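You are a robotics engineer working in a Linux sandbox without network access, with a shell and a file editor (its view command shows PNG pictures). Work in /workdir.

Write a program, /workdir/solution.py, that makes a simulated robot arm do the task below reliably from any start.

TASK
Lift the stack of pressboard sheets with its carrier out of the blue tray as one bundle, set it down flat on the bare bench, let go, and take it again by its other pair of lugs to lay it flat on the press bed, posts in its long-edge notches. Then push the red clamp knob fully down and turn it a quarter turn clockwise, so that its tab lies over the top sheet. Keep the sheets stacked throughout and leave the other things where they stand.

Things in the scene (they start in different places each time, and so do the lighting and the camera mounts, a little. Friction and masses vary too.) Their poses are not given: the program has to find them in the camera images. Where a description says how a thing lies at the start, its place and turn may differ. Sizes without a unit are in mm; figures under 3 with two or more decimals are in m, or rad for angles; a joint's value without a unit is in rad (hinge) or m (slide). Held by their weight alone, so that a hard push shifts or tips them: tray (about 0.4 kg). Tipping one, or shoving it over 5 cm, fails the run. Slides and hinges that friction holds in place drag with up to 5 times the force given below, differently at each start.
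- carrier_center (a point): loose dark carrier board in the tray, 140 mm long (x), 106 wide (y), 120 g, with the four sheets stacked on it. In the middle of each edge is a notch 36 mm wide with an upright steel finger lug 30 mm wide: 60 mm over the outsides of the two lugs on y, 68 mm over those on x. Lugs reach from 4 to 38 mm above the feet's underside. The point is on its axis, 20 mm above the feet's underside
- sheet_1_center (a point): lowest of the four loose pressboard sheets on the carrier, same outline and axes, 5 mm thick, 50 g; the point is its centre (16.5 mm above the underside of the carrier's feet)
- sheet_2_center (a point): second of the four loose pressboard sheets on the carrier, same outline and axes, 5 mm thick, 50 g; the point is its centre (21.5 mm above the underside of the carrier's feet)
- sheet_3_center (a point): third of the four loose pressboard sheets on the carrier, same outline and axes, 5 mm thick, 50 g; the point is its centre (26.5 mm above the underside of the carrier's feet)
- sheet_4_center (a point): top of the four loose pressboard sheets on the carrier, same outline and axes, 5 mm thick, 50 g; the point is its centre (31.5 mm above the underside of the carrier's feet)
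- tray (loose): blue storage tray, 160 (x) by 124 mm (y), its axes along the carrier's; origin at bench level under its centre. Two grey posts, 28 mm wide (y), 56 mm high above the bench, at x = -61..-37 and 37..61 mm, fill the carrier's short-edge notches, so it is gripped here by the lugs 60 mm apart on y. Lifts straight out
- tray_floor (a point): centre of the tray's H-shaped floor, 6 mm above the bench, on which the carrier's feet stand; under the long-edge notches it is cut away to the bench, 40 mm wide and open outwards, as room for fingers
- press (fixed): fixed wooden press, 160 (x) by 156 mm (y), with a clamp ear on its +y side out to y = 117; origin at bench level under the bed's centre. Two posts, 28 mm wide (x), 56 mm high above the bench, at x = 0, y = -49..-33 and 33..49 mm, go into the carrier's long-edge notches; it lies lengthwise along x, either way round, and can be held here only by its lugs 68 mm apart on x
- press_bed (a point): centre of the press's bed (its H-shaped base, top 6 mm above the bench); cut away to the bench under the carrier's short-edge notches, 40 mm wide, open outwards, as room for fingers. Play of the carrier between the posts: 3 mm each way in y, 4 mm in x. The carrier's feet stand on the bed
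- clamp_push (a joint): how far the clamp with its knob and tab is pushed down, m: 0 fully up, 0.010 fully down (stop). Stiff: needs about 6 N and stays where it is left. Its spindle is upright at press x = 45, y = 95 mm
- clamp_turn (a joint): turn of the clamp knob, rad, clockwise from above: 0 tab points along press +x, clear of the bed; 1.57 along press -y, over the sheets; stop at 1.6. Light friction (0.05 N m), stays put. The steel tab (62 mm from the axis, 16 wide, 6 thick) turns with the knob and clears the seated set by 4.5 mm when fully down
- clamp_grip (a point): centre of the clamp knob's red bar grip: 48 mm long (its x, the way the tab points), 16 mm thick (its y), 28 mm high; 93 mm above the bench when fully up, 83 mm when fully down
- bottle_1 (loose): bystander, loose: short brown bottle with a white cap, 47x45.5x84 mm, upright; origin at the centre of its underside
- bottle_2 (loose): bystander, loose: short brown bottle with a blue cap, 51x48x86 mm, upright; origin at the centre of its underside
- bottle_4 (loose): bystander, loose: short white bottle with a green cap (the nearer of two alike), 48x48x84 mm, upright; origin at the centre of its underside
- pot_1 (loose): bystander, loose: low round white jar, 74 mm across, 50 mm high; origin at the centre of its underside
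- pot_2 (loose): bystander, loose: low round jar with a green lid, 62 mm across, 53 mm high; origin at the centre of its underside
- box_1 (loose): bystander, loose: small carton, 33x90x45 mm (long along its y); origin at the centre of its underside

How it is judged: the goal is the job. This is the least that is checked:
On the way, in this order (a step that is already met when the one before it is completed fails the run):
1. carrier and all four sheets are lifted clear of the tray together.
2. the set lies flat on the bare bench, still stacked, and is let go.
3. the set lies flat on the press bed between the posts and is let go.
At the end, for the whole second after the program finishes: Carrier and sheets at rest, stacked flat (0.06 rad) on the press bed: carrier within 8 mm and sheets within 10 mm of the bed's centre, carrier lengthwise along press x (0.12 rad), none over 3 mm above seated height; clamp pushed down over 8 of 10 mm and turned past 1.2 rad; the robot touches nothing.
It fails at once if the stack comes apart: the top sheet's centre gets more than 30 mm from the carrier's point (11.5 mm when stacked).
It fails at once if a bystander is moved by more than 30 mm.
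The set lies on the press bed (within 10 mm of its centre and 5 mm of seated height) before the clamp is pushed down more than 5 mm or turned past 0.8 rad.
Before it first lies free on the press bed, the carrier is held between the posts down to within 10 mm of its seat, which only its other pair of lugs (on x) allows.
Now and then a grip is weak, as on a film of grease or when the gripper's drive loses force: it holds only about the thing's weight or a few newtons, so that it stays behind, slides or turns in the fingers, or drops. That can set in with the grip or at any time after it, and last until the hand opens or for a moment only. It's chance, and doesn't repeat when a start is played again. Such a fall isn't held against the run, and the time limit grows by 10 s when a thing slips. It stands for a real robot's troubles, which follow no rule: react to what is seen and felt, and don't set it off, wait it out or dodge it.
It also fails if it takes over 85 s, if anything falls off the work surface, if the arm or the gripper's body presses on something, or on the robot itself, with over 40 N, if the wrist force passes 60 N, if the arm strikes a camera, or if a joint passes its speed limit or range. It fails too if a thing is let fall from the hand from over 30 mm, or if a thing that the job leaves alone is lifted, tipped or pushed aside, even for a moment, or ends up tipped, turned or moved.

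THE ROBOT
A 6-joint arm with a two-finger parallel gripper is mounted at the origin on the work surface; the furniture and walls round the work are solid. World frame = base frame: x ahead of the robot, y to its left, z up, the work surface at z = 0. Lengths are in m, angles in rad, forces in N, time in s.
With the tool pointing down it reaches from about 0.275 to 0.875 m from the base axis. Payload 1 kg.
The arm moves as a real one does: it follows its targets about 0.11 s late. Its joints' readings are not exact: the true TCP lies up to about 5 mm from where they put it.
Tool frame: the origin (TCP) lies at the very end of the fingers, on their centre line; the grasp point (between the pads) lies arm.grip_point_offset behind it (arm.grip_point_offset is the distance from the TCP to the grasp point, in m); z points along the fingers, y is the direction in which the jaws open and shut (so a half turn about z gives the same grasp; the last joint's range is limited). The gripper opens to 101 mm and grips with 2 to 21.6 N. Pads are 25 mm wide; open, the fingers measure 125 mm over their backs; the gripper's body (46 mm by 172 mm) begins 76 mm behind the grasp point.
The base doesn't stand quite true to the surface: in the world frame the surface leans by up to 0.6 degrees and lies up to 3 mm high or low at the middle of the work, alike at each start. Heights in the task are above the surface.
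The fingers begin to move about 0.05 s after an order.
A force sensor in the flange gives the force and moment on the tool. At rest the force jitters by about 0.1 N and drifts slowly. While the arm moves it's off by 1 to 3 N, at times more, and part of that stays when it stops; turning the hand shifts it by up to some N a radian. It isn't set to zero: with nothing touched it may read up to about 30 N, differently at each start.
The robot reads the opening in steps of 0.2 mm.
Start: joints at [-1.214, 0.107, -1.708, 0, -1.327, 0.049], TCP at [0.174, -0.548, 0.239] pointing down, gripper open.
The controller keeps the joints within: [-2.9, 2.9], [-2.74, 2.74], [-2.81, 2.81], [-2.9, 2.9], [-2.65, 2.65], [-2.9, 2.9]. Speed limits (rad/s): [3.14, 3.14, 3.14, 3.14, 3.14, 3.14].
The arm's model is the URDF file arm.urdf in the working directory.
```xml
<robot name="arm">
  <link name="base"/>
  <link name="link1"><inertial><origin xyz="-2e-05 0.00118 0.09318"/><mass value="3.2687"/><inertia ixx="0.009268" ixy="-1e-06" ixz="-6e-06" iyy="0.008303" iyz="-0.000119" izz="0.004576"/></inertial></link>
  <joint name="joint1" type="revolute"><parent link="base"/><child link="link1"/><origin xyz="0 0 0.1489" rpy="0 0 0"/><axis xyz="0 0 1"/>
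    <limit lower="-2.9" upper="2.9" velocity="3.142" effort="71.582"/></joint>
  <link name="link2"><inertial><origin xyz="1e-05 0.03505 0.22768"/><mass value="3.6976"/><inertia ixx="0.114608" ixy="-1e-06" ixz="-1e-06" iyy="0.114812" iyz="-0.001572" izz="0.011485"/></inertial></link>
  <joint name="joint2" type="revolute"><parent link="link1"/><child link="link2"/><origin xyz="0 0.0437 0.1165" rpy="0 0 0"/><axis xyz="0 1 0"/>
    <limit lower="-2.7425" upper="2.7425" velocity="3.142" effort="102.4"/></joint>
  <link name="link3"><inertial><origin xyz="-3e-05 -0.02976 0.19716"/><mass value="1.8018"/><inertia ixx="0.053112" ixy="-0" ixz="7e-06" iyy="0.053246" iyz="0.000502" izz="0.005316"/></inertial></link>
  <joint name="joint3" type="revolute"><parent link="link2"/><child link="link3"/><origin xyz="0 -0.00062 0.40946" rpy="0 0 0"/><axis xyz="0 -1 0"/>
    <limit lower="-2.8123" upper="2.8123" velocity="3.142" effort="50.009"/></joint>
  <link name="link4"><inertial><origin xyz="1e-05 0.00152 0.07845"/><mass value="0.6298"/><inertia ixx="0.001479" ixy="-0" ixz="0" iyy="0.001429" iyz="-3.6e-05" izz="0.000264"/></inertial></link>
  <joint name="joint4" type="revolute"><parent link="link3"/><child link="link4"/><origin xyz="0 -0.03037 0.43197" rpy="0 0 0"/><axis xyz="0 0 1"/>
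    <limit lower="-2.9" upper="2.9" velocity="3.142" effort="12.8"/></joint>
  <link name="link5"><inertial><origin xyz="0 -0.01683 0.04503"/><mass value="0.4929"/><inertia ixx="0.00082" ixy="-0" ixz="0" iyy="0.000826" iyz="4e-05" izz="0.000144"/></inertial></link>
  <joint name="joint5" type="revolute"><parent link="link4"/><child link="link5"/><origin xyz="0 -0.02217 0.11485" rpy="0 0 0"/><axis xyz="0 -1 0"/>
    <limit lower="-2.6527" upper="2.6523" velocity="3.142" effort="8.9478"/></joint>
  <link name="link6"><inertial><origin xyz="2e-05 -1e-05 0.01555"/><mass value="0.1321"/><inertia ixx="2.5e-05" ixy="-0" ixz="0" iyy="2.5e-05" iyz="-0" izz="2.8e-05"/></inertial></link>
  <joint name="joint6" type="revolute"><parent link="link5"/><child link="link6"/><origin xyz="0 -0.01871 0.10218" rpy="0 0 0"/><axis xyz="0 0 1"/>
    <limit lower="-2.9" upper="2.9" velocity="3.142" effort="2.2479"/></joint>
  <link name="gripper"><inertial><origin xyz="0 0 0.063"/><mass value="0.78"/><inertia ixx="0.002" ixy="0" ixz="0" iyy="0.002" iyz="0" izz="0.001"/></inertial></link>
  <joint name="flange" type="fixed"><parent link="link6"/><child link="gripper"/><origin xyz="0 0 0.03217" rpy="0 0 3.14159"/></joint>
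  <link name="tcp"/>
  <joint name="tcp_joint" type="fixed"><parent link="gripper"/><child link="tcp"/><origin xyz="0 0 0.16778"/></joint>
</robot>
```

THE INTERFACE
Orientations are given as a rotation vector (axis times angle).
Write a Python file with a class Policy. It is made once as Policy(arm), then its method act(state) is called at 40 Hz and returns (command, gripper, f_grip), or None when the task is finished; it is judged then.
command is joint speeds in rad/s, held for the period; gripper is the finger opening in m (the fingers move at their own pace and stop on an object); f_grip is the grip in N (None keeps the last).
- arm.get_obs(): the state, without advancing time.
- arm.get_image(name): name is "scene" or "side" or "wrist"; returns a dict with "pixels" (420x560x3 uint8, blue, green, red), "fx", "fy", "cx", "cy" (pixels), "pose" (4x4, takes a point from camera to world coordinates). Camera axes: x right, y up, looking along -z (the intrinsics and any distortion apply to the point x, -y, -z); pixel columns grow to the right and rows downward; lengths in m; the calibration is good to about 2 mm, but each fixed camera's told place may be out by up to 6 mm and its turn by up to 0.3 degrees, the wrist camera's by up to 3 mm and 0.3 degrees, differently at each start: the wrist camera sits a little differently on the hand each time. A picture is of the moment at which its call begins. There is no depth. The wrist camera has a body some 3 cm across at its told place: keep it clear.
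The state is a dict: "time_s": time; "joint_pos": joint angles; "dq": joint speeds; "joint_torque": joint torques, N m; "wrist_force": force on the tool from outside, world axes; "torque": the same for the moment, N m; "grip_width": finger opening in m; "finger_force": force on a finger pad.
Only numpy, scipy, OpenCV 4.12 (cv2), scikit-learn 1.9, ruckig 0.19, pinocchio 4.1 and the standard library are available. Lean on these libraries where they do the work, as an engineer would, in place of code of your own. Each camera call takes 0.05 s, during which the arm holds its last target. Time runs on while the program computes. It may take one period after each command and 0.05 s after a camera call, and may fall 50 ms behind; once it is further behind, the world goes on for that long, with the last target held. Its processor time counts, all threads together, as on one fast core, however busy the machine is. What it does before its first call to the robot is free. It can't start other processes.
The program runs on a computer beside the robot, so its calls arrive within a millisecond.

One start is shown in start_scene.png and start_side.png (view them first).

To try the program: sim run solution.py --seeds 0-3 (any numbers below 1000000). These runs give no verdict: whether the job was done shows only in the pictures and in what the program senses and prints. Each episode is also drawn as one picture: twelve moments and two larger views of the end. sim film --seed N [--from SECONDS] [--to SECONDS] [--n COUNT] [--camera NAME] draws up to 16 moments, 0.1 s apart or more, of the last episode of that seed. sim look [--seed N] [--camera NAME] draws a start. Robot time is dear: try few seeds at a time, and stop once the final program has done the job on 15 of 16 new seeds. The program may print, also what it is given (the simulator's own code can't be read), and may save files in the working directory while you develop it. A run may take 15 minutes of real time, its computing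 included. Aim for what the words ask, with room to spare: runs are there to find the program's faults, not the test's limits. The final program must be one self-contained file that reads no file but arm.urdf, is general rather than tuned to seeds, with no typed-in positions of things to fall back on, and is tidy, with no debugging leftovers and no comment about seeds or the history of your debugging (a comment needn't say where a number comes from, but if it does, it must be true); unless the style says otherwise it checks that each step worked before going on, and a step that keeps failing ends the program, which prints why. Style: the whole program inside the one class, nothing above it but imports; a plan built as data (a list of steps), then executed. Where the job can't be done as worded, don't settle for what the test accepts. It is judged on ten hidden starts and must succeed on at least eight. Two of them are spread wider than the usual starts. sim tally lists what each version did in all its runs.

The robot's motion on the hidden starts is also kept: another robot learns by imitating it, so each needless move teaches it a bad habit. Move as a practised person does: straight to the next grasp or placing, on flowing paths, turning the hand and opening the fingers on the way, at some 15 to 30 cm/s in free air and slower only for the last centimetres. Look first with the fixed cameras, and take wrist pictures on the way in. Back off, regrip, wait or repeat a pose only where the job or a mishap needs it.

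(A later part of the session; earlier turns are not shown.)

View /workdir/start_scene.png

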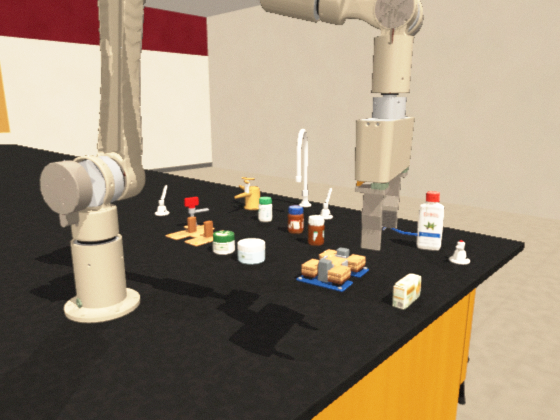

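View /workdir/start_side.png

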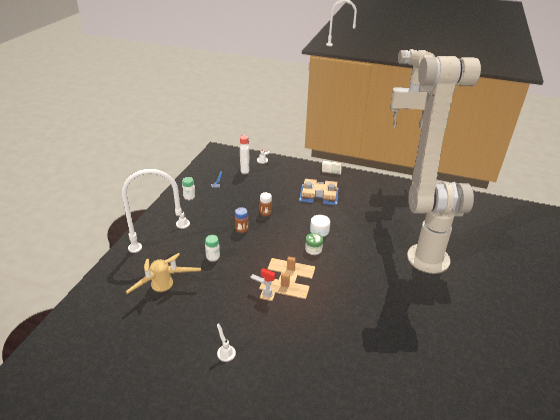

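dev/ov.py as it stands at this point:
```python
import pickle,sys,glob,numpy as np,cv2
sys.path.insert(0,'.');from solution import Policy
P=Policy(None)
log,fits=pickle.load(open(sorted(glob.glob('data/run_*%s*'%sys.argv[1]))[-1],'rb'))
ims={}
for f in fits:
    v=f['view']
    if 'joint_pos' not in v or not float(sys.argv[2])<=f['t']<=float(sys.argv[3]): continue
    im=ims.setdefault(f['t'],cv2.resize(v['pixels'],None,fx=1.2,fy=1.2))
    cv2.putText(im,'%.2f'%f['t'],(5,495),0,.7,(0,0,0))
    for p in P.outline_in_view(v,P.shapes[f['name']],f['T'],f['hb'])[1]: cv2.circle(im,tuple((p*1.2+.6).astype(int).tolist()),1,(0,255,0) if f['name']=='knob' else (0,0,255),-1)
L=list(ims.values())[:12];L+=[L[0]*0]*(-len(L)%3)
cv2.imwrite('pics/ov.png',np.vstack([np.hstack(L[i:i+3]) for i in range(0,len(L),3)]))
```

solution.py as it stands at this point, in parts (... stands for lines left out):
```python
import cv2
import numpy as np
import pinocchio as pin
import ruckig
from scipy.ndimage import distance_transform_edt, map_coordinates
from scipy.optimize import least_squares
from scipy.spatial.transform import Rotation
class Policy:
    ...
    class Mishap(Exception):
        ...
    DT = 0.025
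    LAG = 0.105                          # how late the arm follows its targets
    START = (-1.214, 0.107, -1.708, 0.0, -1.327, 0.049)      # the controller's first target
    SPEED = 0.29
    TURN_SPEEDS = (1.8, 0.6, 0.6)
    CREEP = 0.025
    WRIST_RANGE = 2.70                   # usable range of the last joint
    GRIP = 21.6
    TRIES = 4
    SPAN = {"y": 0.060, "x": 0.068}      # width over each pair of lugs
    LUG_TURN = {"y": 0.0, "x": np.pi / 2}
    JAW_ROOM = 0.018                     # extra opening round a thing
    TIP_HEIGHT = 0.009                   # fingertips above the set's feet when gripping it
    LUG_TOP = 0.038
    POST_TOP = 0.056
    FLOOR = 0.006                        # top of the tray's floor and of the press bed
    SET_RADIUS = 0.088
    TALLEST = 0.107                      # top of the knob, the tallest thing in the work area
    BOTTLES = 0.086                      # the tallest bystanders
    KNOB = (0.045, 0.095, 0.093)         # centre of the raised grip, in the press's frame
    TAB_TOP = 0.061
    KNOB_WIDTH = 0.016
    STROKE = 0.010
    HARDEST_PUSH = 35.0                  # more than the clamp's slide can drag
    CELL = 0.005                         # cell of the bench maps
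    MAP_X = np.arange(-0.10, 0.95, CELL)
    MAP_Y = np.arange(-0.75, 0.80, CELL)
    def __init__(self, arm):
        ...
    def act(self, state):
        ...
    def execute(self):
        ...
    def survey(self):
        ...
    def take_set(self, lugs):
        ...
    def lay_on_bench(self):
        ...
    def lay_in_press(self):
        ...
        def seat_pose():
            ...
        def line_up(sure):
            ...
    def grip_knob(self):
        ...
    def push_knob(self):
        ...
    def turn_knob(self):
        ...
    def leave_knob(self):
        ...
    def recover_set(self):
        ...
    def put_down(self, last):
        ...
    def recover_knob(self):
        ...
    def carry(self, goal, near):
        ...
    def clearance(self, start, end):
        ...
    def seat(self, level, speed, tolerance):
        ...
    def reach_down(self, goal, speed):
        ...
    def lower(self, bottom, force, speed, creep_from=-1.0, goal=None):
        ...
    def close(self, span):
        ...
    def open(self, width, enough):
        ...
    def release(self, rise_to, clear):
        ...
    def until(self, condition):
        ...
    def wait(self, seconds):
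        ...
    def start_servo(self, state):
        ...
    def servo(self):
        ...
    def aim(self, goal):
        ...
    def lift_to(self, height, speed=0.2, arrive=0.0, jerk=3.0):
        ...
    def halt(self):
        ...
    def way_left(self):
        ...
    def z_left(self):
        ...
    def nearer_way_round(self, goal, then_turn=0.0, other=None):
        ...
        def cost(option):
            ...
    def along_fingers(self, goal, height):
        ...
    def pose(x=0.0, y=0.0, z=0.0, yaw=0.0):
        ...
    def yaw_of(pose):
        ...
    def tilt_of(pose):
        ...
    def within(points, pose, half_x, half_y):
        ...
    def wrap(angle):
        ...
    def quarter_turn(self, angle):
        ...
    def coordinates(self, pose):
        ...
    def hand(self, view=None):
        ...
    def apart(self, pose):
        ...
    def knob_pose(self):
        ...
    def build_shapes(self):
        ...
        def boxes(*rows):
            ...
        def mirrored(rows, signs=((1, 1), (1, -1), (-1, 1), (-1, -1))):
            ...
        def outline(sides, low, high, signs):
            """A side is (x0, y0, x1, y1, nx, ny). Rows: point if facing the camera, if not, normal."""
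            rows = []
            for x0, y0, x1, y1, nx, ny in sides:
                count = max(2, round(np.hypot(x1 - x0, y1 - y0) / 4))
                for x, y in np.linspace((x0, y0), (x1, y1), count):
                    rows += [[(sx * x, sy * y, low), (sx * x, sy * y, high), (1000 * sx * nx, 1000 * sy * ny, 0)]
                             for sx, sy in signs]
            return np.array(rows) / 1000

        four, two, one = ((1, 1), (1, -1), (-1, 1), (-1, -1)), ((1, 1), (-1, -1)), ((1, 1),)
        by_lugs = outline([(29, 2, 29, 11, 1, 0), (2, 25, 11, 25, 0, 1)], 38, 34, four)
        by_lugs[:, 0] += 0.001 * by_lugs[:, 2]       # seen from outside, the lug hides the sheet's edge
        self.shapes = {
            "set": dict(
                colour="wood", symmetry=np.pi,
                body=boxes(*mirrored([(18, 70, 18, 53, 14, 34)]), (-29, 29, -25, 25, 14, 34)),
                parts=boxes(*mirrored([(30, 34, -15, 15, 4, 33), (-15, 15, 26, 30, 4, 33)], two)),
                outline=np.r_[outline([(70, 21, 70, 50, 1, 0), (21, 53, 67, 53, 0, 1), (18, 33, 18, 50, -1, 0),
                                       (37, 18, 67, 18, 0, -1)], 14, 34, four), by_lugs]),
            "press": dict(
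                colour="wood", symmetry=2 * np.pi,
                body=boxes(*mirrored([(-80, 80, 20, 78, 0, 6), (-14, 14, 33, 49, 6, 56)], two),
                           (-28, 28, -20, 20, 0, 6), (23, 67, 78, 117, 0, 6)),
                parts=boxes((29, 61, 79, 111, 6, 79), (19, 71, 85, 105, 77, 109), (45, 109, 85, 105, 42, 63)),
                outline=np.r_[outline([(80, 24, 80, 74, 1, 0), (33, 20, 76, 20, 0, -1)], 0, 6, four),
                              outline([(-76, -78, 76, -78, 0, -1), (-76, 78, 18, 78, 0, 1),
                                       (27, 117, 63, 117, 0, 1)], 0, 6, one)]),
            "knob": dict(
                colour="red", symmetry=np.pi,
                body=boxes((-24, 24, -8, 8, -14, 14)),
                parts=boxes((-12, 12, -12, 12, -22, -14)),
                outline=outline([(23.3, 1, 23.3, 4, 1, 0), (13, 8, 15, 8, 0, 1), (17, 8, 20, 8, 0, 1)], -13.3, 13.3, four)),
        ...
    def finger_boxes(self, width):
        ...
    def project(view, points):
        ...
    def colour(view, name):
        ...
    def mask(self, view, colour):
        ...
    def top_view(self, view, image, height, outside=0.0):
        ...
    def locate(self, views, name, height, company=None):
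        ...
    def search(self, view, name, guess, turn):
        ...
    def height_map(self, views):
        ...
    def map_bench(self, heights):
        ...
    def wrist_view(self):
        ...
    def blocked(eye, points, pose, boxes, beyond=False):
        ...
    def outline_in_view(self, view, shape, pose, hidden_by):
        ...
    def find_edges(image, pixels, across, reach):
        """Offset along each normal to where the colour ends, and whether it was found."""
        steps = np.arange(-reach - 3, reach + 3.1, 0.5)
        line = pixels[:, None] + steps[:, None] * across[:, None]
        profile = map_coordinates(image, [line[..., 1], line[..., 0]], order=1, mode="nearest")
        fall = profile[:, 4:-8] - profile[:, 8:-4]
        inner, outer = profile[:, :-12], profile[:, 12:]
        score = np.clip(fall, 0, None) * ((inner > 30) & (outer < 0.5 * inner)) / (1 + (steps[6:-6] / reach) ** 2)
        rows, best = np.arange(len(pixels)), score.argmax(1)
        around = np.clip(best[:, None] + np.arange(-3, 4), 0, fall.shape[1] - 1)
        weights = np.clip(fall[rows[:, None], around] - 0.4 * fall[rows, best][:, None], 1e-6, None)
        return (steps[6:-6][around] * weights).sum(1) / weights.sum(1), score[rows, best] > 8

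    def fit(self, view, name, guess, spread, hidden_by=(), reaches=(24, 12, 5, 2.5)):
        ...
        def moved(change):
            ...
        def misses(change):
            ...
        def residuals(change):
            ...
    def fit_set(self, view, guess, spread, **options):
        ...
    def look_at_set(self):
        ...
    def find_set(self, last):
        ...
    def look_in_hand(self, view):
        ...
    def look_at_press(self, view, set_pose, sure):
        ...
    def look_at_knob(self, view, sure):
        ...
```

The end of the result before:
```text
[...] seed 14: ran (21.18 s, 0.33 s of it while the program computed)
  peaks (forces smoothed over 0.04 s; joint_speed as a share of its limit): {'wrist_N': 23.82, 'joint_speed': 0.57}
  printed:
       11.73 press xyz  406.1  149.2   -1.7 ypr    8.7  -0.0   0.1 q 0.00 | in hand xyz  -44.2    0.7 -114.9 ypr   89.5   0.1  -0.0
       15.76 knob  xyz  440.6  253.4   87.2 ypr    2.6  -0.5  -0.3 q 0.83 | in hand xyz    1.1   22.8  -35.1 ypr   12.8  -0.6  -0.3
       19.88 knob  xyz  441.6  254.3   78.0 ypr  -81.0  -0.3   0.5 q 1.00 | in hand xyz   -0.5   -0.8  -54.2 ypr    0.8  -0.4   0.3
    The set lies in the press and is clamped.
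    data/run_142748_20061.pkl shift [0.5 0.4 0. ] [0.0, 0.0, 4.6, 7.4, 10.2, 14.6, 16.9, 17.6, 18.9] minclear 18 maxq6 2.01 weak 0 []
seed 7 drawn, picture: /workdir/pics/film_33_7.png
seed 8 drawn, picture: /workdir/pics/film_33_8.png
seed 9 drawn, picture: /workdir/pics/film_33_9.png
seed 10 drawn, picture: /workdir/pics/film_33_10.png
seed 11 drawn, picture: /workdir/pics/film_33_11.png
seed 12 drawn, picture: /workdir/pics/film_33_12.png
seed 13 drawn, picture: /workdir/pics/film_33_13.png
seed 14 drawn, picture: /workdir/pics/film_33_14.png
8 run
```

```bash
cd /workdir; cat > dev/ends.py <<'E'
import sys,cv2,numpy as np
L=[cv2.putText(cv2.imread(f)[675:],f[5:],(300,440),0,.7,(255,255,255),2) for f in sys.argv[1:]];L=[cv2.resize(x,None,fx=.75,fy=.75,interpolation=3) for x in L];L+=[L[0]*0]*(len(L)%2)
cv2.imwrite('pics/ends.png',np.vstack([np.hstack(L[i:i+2]) for i in range(0,len(L),2)]))
E
python dev/ends.py pics/film_33_{7,8,9,10,11,12,13,14}.png
cat > dev/fits.py <<'E'
import pickle,sys,glob,numpy as np
sys.path.insert(0,'.');from solution import Policy
from scipy.spatial.transform import Rotation
P=Policy(None)
def _s(T): return "%6.1f %6.1f %6.1f ypr %6.1f %5.1f %5.1f"%(*T[:3,3]*1000,*Rotation.from_matrix(T[:3,:3]).as_euler('ZYX',degrees=True))
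for k in sys.argv[3:]:
  log,fits=pickle.load(open(sorted(glob.glob('data/run_*%s*'%k))[-1],'rb'));print(k)
  for f in fits:
    if 'joint_pos' in f['view'] and float(sys.argv[1])<f['t']<float(sys.argv[2]):
        print(' %.2f %-5s'%(f['t'],f['name']),_s(f['T']),'q %.2f n %d'%(f['q'],len(P.outline_in_view(f['view'],P.shapes[f['name']],f['T'],f['hb'])[0])),'| hand',_s(np.linalg.inv(P.hand(f['view']))@f['T']))
E
python dev/fits.py 9.5 30 19982 20037 20038 19992; python dev/ov.py 19982 9.5 13; cp pics/ov.png pics/ov1.png;  python dev/ov.py 19992 0 7
```

View /workdir/pics/ends.png

View /workdir/pics/ov1.png

View /workdir/pics/ov.png

```text
19982
 10.09 set    556.6 -109.1   16.4 ypr    3.4   0.3   0.5 q 0.98 n 62 | hand    0.1   -0.1   -8.3 ypr   89.9  -0.1   0.4
 11.64 press  517.3  214.8    0.1 ypr   12.9  -0.0  -0.0 q 0.00 n 0 | hand  -41.2    3.2 -104.7 ypr   91.0   0.1  -0.1
 11.67 set    521.4  178.4   99.0 ypr   11.8   0.5   7.6 q 0.80 n 54 | hand   -4.8   -0.1   -5.7 ypr   90.0   0.6   7.5
 12.12 press  520.9  212.2   -0.3 ypr   12.6  -0.0  -0.1 q 1.00 n 50 | hand   -4.0    2.3  -76.9 ypr   89.8   0.0   3.9
 12.14 set    518.2  212.5   68.4 ypr   12.7   0.1  -3.3 q 0.97 n 40 | hand   -0.1   -0.2   -8.3 ypr   90.0   0.1   0.7
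 15.67 press  520.2  211.2    1.1 ypr   12.6  -0.1  -0.5 q 1.00 n 92 | hand  -10.7  -84.0 -123.7 ypr   18.1  -0.1  -0.6
 15.69 knob   542.0  314.1   89.0 ypr    4.1  -0.1  -0.5 q 0.83 n 20 | hand    1.1   20.5  -35.9 ypr    9.6  -0.1  -0.5
 19.92 knob   542.8  316.2   79.5 ypr  -76.9  -0.5  -0.0 q 1.00 n 24 | hand   -1.2   -1.2  -57.0 ypr    0.6  -0.6  -0.2
20037
 10.29 set    546.2 -167.8   17.3 ypr   -8.9  -0.1   0.6 q 0.97 n 62 | hand   -0.4    0.5   -8.7 ypr   89.7  -0.4   0.5
 12.25 press  488.7  200.9   -0.0 ypr  -15.3  -0.0   0.0 q 0.00 n 0 | hand  -41.2  -20.4 -115.3 ypr   88.2  -0.1  -0.0
 12.28 set    499.1  158.5  107.2 ypr  -12.0   1.9   3.2 q 0.81 n 54 | hand   -2.5   -0.5   -8.0 ypr   91.5   1.8   3.1
 12.70 press  492.0  200.2    0.7 ypr  -16.0  -0.0   0.0 q 1.00 n 49 | hand   -4.5    4.9  -93.1 ypr   90.0  -0.1   2.2
 12.72 set    487.6  200.6   85.2 ypr  -16.3  -0.3  -1.7 q 1.00 n 41 | hand   -0.4    0.5   -8.7 ypr   89.8  -0.4   0.5
 16.15 press  490.2  200.5    1.0 ypr  -16.1  -0.4  -0.1 q 1.00 n 58 | hand  -12.1  -83.2 -124.2 ypr   17.8  -0.5  -0.1
 16.18 knob   557.8  280.4   88.8 ypr  -17.4  -0.4   0.0 q 0.88 n 21 | hand   -0.7   20.8  -36.4 ypr   16.5  -0.5   0.0
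 20.32 knob   560.6  281.2   81.2 ypr -105.3  -0.1   0.4 q 1.00 n 24 | hand   -0.9    0.1  -53.9 ypr    0.7  -0.2   0.2
20038
 10.12 set    219.7  199.6   -2.3 ypr  -19.5  -0.8   0.5 q 1.00 n 91 | hand    1.7   -2.2  -52.5 ypr  -75.9  -0.8   0.5
 11.79 set    218.3  197.1   13.1 ypr  -20.3  -0.4  -0.5 q 0.99 n 68 | hand   -0.2   -0.6   -9.6 ypr  -90.8  -0.5  -0.2
 14.19 press  524.7 -327.0   -0.0 ypr  -15.0  -0.0  -0.0 q 0.00 n 9 | hand  -33.8  -37.0 -126.7 ypr  -90.3  -0.6  -0.1
 14.22 set    498.9 -285.8  117.6 ypr  -15.4   0.1  -0.3 q 0.96 n 49 | hand   -0.2   -0.6   -9.5 ypr  -90.8  -0.5  -0.4
 14.94 press  516.7 -324.4   -3.6 ypr  -15.4   0.0  -0.0 q 1.00 n 38 | hand    0.4    7.3  -99.7 ypr  -91.2  -0.1  -0.0
 14.97 set    524.4 -327.2   86.3 ypr  -14.9  -0.7  -0.5 q 1.00 n 44 | hand   -0.4   -0.7   -9.7 ypr  -90.7  -0.8  -0.5
 18.54 press  515.7 -322.9   -0.4 ypr  -16.0  -0.5  -0.1 q 0.98 n 44 | hand  -55.8  -60.8 -122.8 ypr  -16.8  -0.3  -0.1
 18.65 knob   582.0 -243.8   82.5 ypr  -17.9  -0.5  -0.2 q 0.88 n 21 | hand   11.9   17.3  -40.0 ypr  -18.8  -0.3  -0.2
 22.95 knob   584.1 -241.9   77.3 ypr -103.0  -0.1   0.3 q 0.83 n 24 | hand   -1.5   -2.1  -57.6 ypr    2.9  -0.0   0.1
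19992
 10.43 set    531.3  -15.0   16.8 ypr   18.6   0.1   0.8 q 0.97 n 62 | hand   -0.9   -0.1   -9.0 ypr   90.8  -0.2   0.7
 11.80 press  468.8  226.9   -1.4 ypr   16.6   0.0   0.1 q 0.00 n 0 | hand  -45.6   -3.6 -114.6 ypr   90.1   0.0   0.0
 11.82 set    484.7  185.7  104.6 ypr   17.1  -0.2   1.9 q 1.00 n 54 | hand   -1.6    0.0   -8.5 ypr   90.6  -0.2   1.8
 12.38 press  468.1  237.4   -1.1 ypr   16.4   0.0   0.0 q 1.00 n 46 | hand  -11.6    2.4  -94.9 ypr   90.4   0.0   0.1
 12.40 set    468.5  226.6   84.7 ypr   16.9   0.1   0.9 q 0.88 n 41 | hand   -1.0   -0.2   -9.1 ypr   90.9   0.1   0.9
 15.97 press  469.3  237.1    0.6 ypr   16.8  -0.6  -0.4 q 1.00 n 82 | hand  -10.5  -83.3 -123.3 ypr   17.0  -0.6  -0.4
 16.00 knob   482.2  342.5   89.2 ypr   10.0  -0.6  -0.3 q 0.62 n 20 | hand    2.0   22.2  -34.8 ypr   10.2  -0.6  -0.4
 20.15 knob   482.8  343.8   77.5 ypr  -69.2  -0.4   0.5 q 0.79 n 24 | hand   -1.9   -1.5  -58.2 ypr    4.0  -0.5   0.3
```

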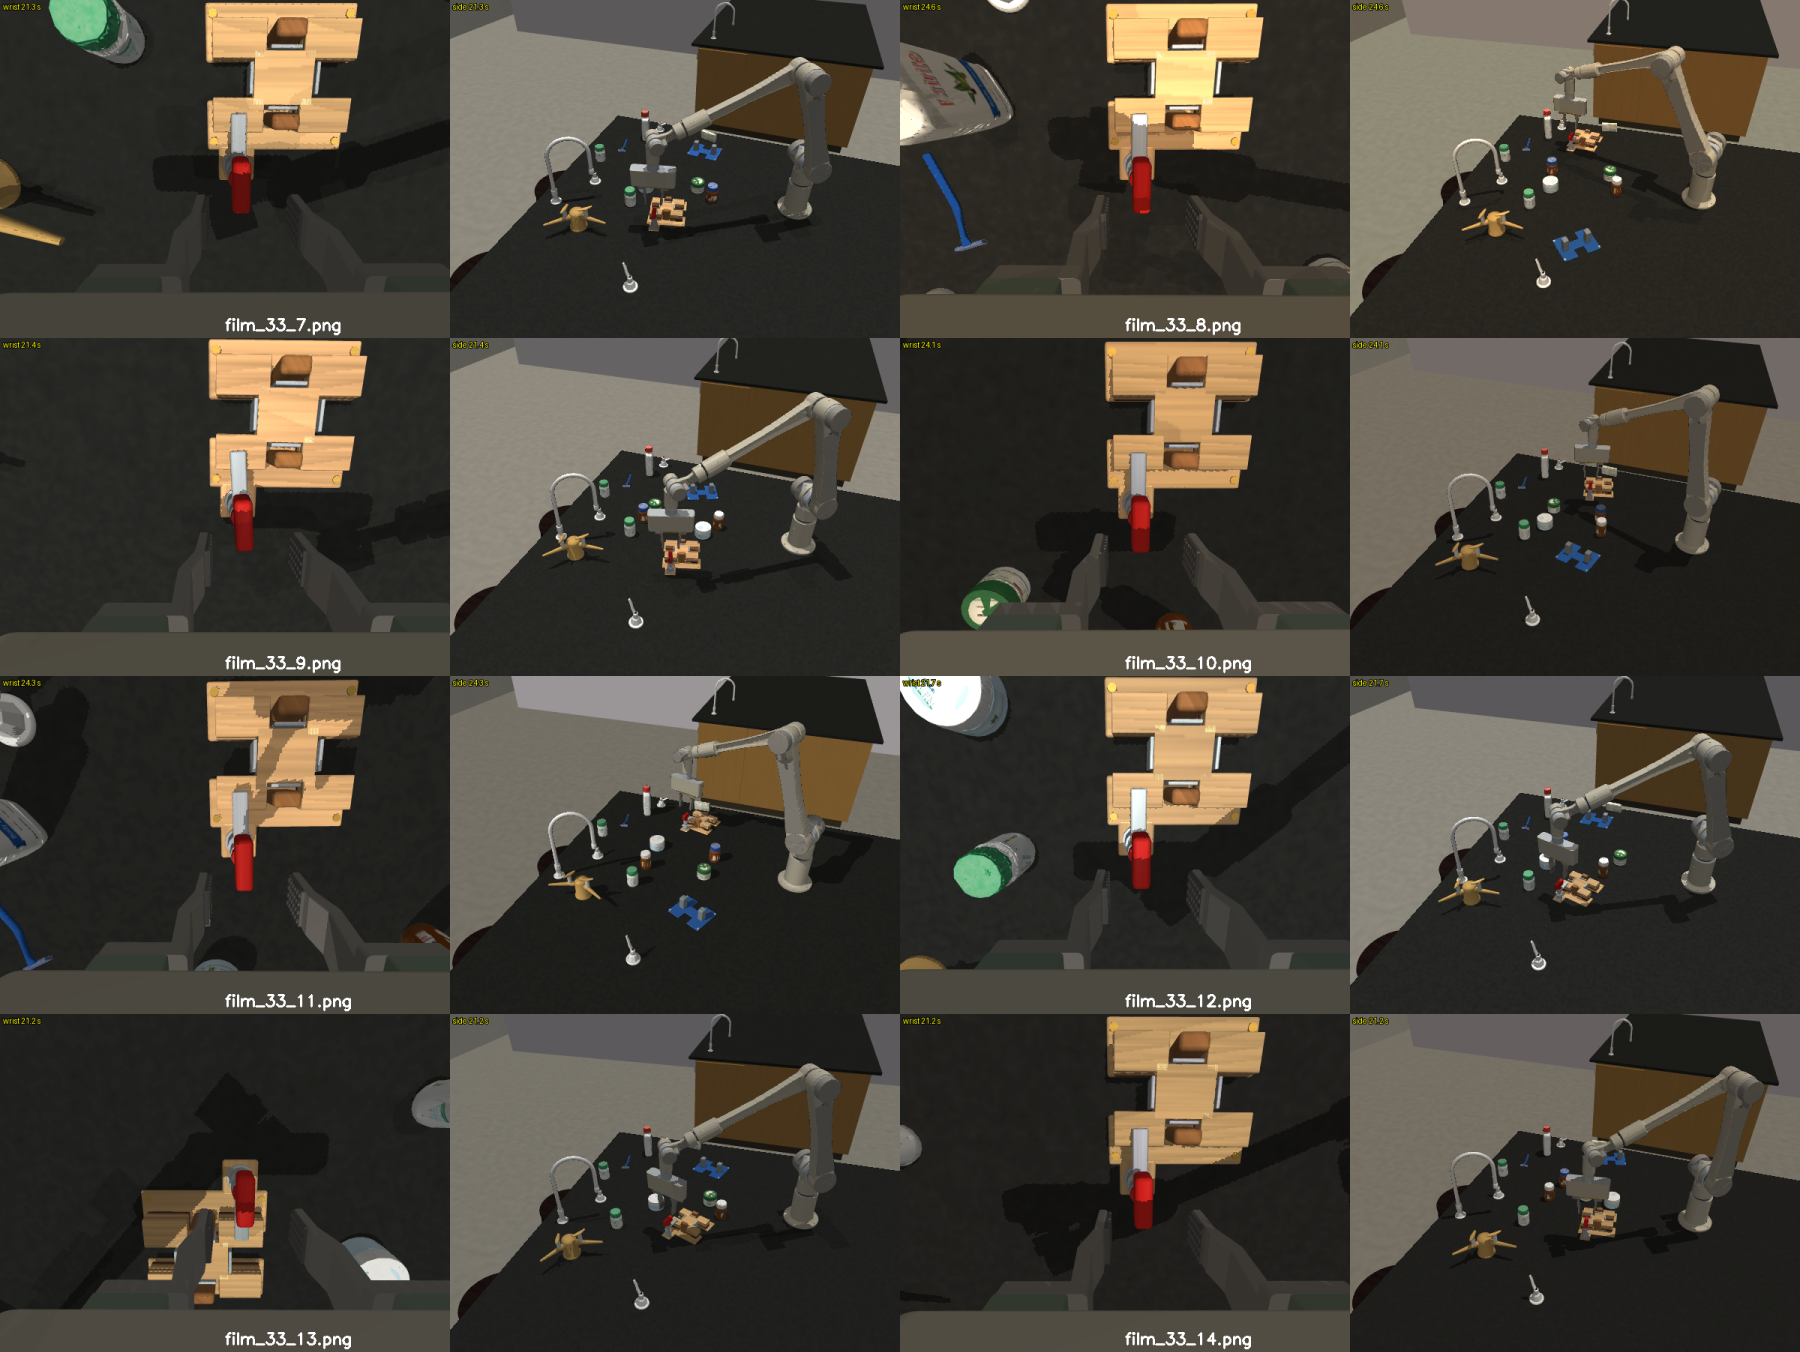

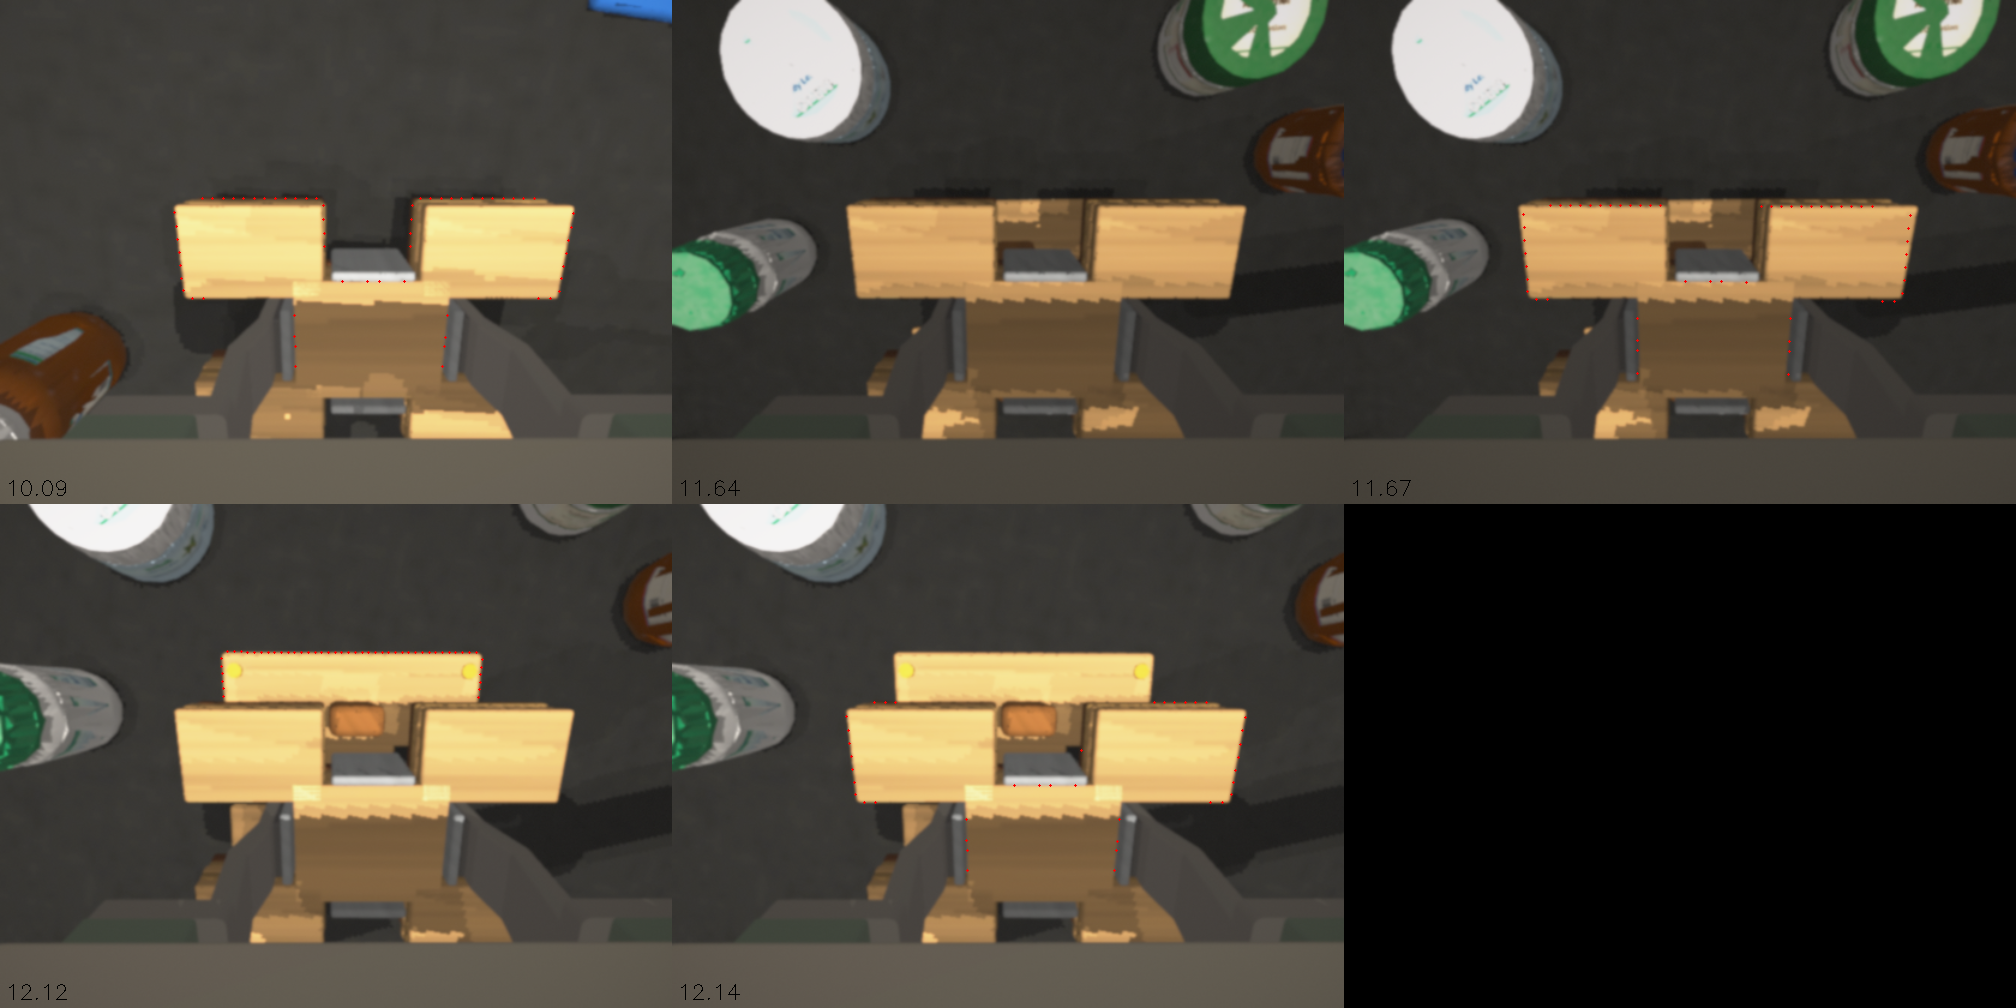

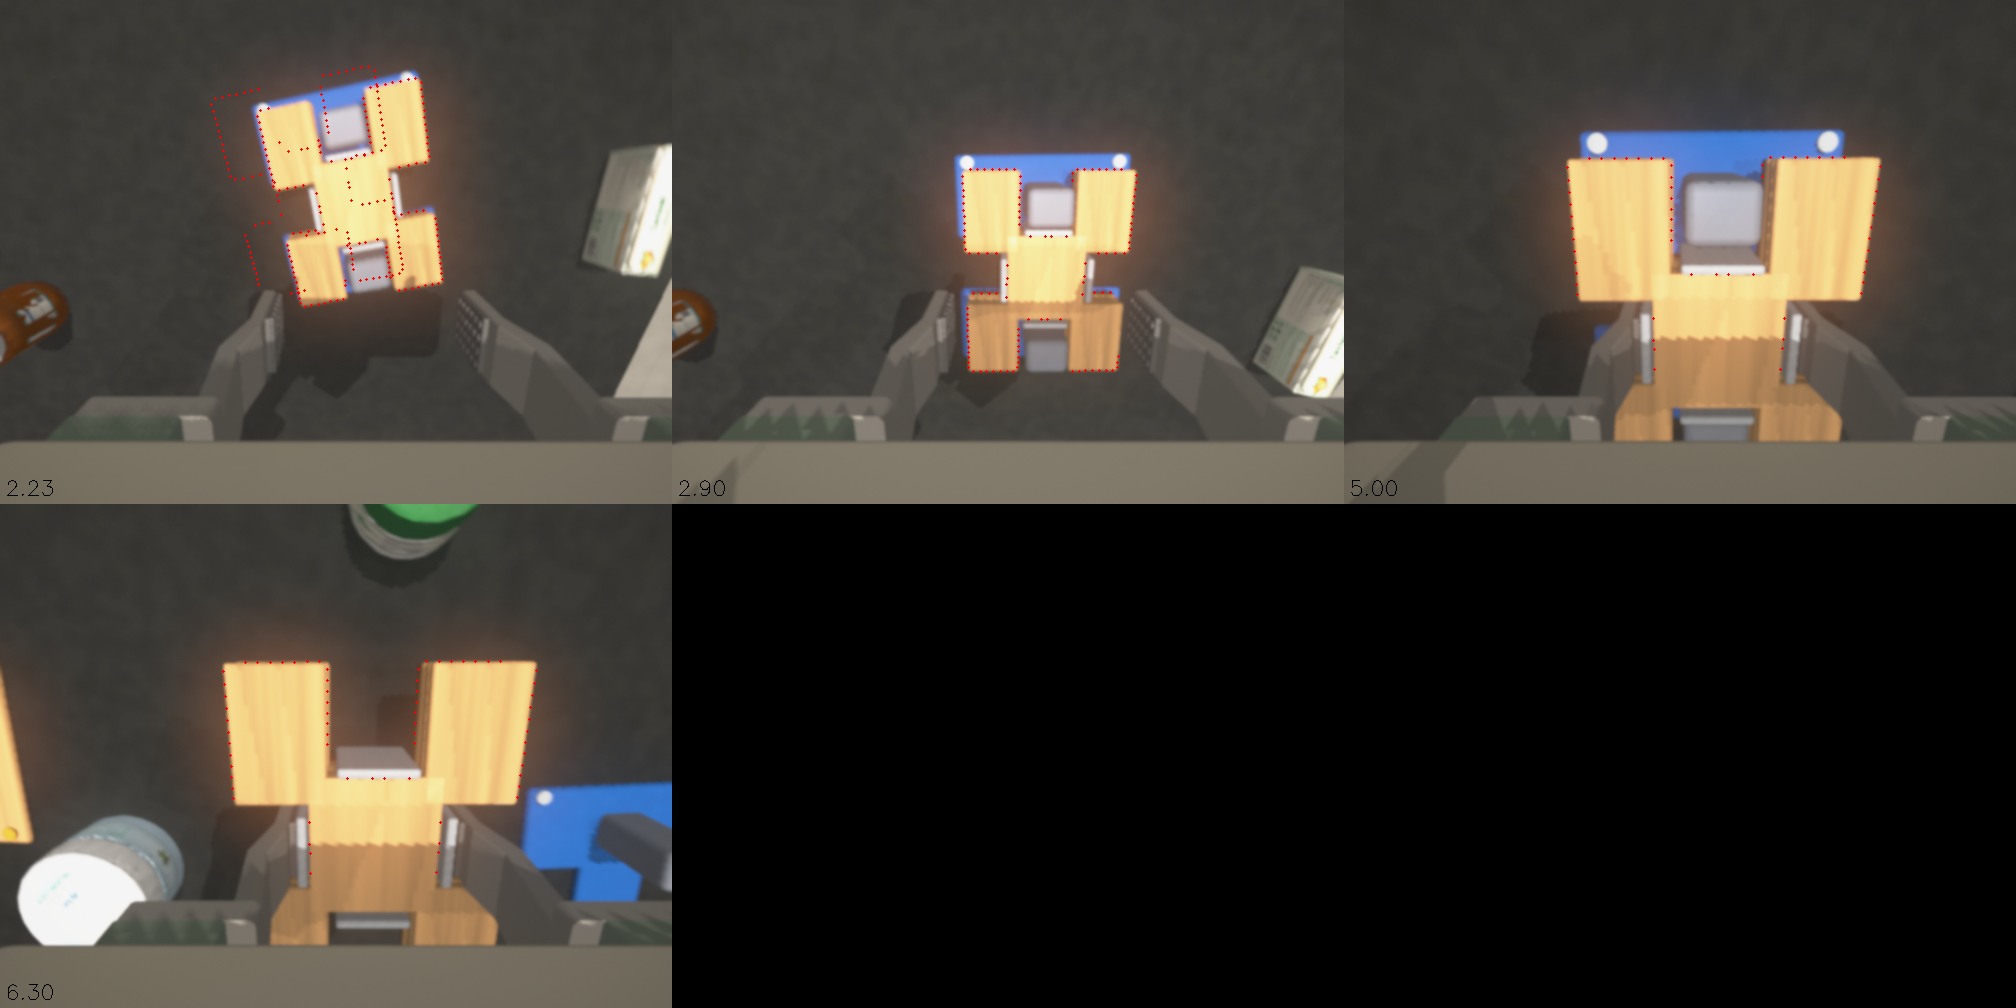

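```bash
cd /workdir; cat > dev/t6.py <<'E'
import sys,pickle,glob,cv2,numpy as np,time,pinocchio as pin
sys.path.insert(0,'.')
np.set_printoptions(precision=1,suppress=True,linewidth=200)
src=open('solution.py').read()
files=[x for x in sorted(glob.glob('data/run_*.pkl')) if int(x.split('_')[-1][:-4])>19900 or '_195' in x]
R=[pickle.load(open(x,'rb')) for x in files]
def mk(*subs):
    s=src
    for a,b in subs: assert a in s; s=s.replace(a,b)
    g={};exec(s,g);return g['Policy'](None)
P=mk()
F=[f for l,fs in R for f in fs if 'joint_pos' in f['view'] and f['name']=='set' and f['spread'][0]==.005]
old='((inner > 30) & (outer < 0.5 * inner))'
for new in (old,'(inner > 30) * np.clip(1 - outer / (0.6 * inner + 1e-6), 0, 1)','(inner > 25) * np.clip(1.2 - 2.2 * outer / np.maximum(inner, 1), 0, 1)'):
    P=mk((old,new));o=[]
    for f in F:
        h=P.hand(f['view']);y=P.yaw_of(np.linalg.inv(h)@f['guess']);g=h@P.pose(0.001,0.001,-.009,round(y/np.pi*2)*np.pi/2)
        T,q=P.fit(f['view'],'set',g,f['spread'],f['hb']);o.append((np.degrees(P.tilt_of(np.linalg.inv(h)@T)),q))
    o=np.array(o);print(new,np.sort(o[:,0])[-8:],np.sort(o[:,1])[:8]*100)
lo=[]
for l,fs in R:
    v=[]
    for f in fs:
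        if f['q']>.6 and f['name']=='set':
            px=P.project(f['view'],np.array([(x,y,.034) for x in(-.045,.045) for y in (-.036,.036)])@f['T'][:3,:3].T+f['T'][:3,3]).astype(int);px=px[(px[:,1]<250)&(px[:,1]>0)|('joint_pos' not in f['view'])]
            v+=[('joint_pos' in f['view'],w) for w in P.colour(dict(f['view']),'wood')[px[:,1],px[:,0]]]
    lo.append([min(w for a,w in v if a),np.median([w for a,w in v if not a])])
print(np.array(lo).T)
for L,lo_,hi,w in((23.3,13.3,13.3,8),(23.3,12,12,8),(22.5,13.3,13.3,8),(22.5,12.5,12.5,7.6),(22.3,11.5,13,7.6),(22.8,11,13,7.6)):
    P=mk(('[(23.3, 1, 23.3, 4, 1, 0), (13, 8, 15, 8, 0, 1), (17, 8, 20, 8, 0, 1)], -13.3, 13.3',f'[({L}, 1, {L}, 4, 1, 0), (13, {w}, 15, {w}, 0, 1), (17, {w}, 20, {w}, 0, 1)], -{lo_}, {hi}'));o=[[],[]]
    for l,fs in R[0:]:
        pr=[f['T'] for f in fs if f['name']=='press' and f['q']>.7][-1];K=[f for f in fs if f['name']=='knob' and f['q']>0]
        for k,f in ((0,K[0]),(1,K[-1])):
            if k==0 and len(K)<2: continue
            T,q=P.fit(f['view'],'knob',f['guess'],f['spread'],reaches=(12,6,3));o[k].append([*((np.linalg.inv(pr)@T)[:3,3]*1000),q*100])
    print(L,lo_,hi,w,*['| %s sd %s'%(np.mean(x,0),np.std(x,0)) for x in o])
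q=np.array([0,.1,-2.3,0,-.7,0.])
for r in (.30,.275,.25,.23):
  for z in(.01,.14):
    for _ in range(20):
        J=pin.computeFrameJacobian(P.robot,P.robot_data,q,P.tcp,pin.LOCAL_WORLD_ALIGNED);T=pin.updateFramePlacement(P.robot,P.robot_data,P.tcp);q=q+.5*np.linalg.solve(J,np.r_[[r,0,z]-T.translation,pin.log3(np.diag([1.,-1,-1])@T.rotation.T)])
    print(r,z,np.round(q,2).tolist())
E
OMP_NUM_THREADS=1 python dev/t6.py
```

```text
((inner > 30) & (outer < 0.5 * inner)) [1.2 1.2 1.6 1.6 1.8 2.  2.2 7.5] [79.6 80.3 87.8 88.3 90.  90.5 93.2 93.2]
(inner > 30) * np.clip(1 - outer / (0.6 * inner + 1e-6), 0, 1) [1.2 1.2 1.2 1.4 1.6 2.2 2.2 4.1] [62.9 72.6 75.8 76.2 78.  81.  82.9 83.3]
(inner > 25) * np.clip(1.2 - 2.2 * outer / np.maximum(inner, 1), 0, 1) [1.1 1.2 1.2 1.4 1.6 2.2 2.2 4.2] [61.3 71.  75.8 76.2 78.  81.  82.9 85.2]
[[47.  71.  85.  69.  95.  91.  82.  74.  48.  92.  81. ]
 [57.5 56.5 75.  75.5 78.  62.5 65.5 56.5 54.  62.5 74.5]]
23.3 13.3 13.3 8 | [44.  95.2 87.3 81.3] sd [1.2 0.7 1.9 8.1] | [44.9 96.4 78.5 94.7] sd [0.5 1.  1.4 8. ]
23.3 12 12 8 | [44.3 95.1 89.6 81.8] sd [0.8 0.7 2.1 6.9] | [45.  95.7 81.3 95.1] sd [0.5 0.8 1.6 7.5]
22.5 13.3 13.3 8 | [44.7 94.8 89.9 74. ] sd [0.9 0.8 4.5 7.1] | [45.3 95.2 82.9 89.8] sd [0.6 1.  1.9 7.4]
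22.5 12.5 12.5 7.6 | [44.2 94.8 89.1 71.4] sd [1.  0.6 5.2 6.4] | [44.9 95.5 80.3 82.2] sd [0.7 1.4 3.9 3.6]
22.3 11.5 13 7.6 | [45.  94.8 87.8 53.6] sd [0.1 0.8 4.2 6.7] | [44.9 95.  79.  65.9] sd [0.8 0.  3.5 1.6]
22.8 11 13 7.6 | [45.1 94.7 91.8 80.7] sd [0.8 0.6 2.4 9.5] | [45.2 94.7 83.9 98.1] sd [0.6 0.7 1.6 6. ]
0.3 0.01 [0.09, -0.32, -2.56, -0.0, -0.89, 0.09]
0.3 0.14 [0.09, -0.57, -2.45, -0.0, -1.26, 0.09]
0.275 0.01 [0.1, -0.41, -2.63, 0.0, -0.93, 0.1]
0.275 0.14 [0.1, -0.67, -2.51, 0.0, -1.3, 0.1]
0.25 0.01 [0.11, -0.52, -2.69, -0.0, -0.97, 0.11]
0.25 0.14 [0.11, -0.77, -2.56, -0.0, -1.36, 0.11]
0.23 0.01 [0.12, -0.62, -2.74, 0.0, -1.02, 0.12]
0.23 0.14 [0.12, -0.86, -2.6, -0.0, -1.41, 0.12]
```

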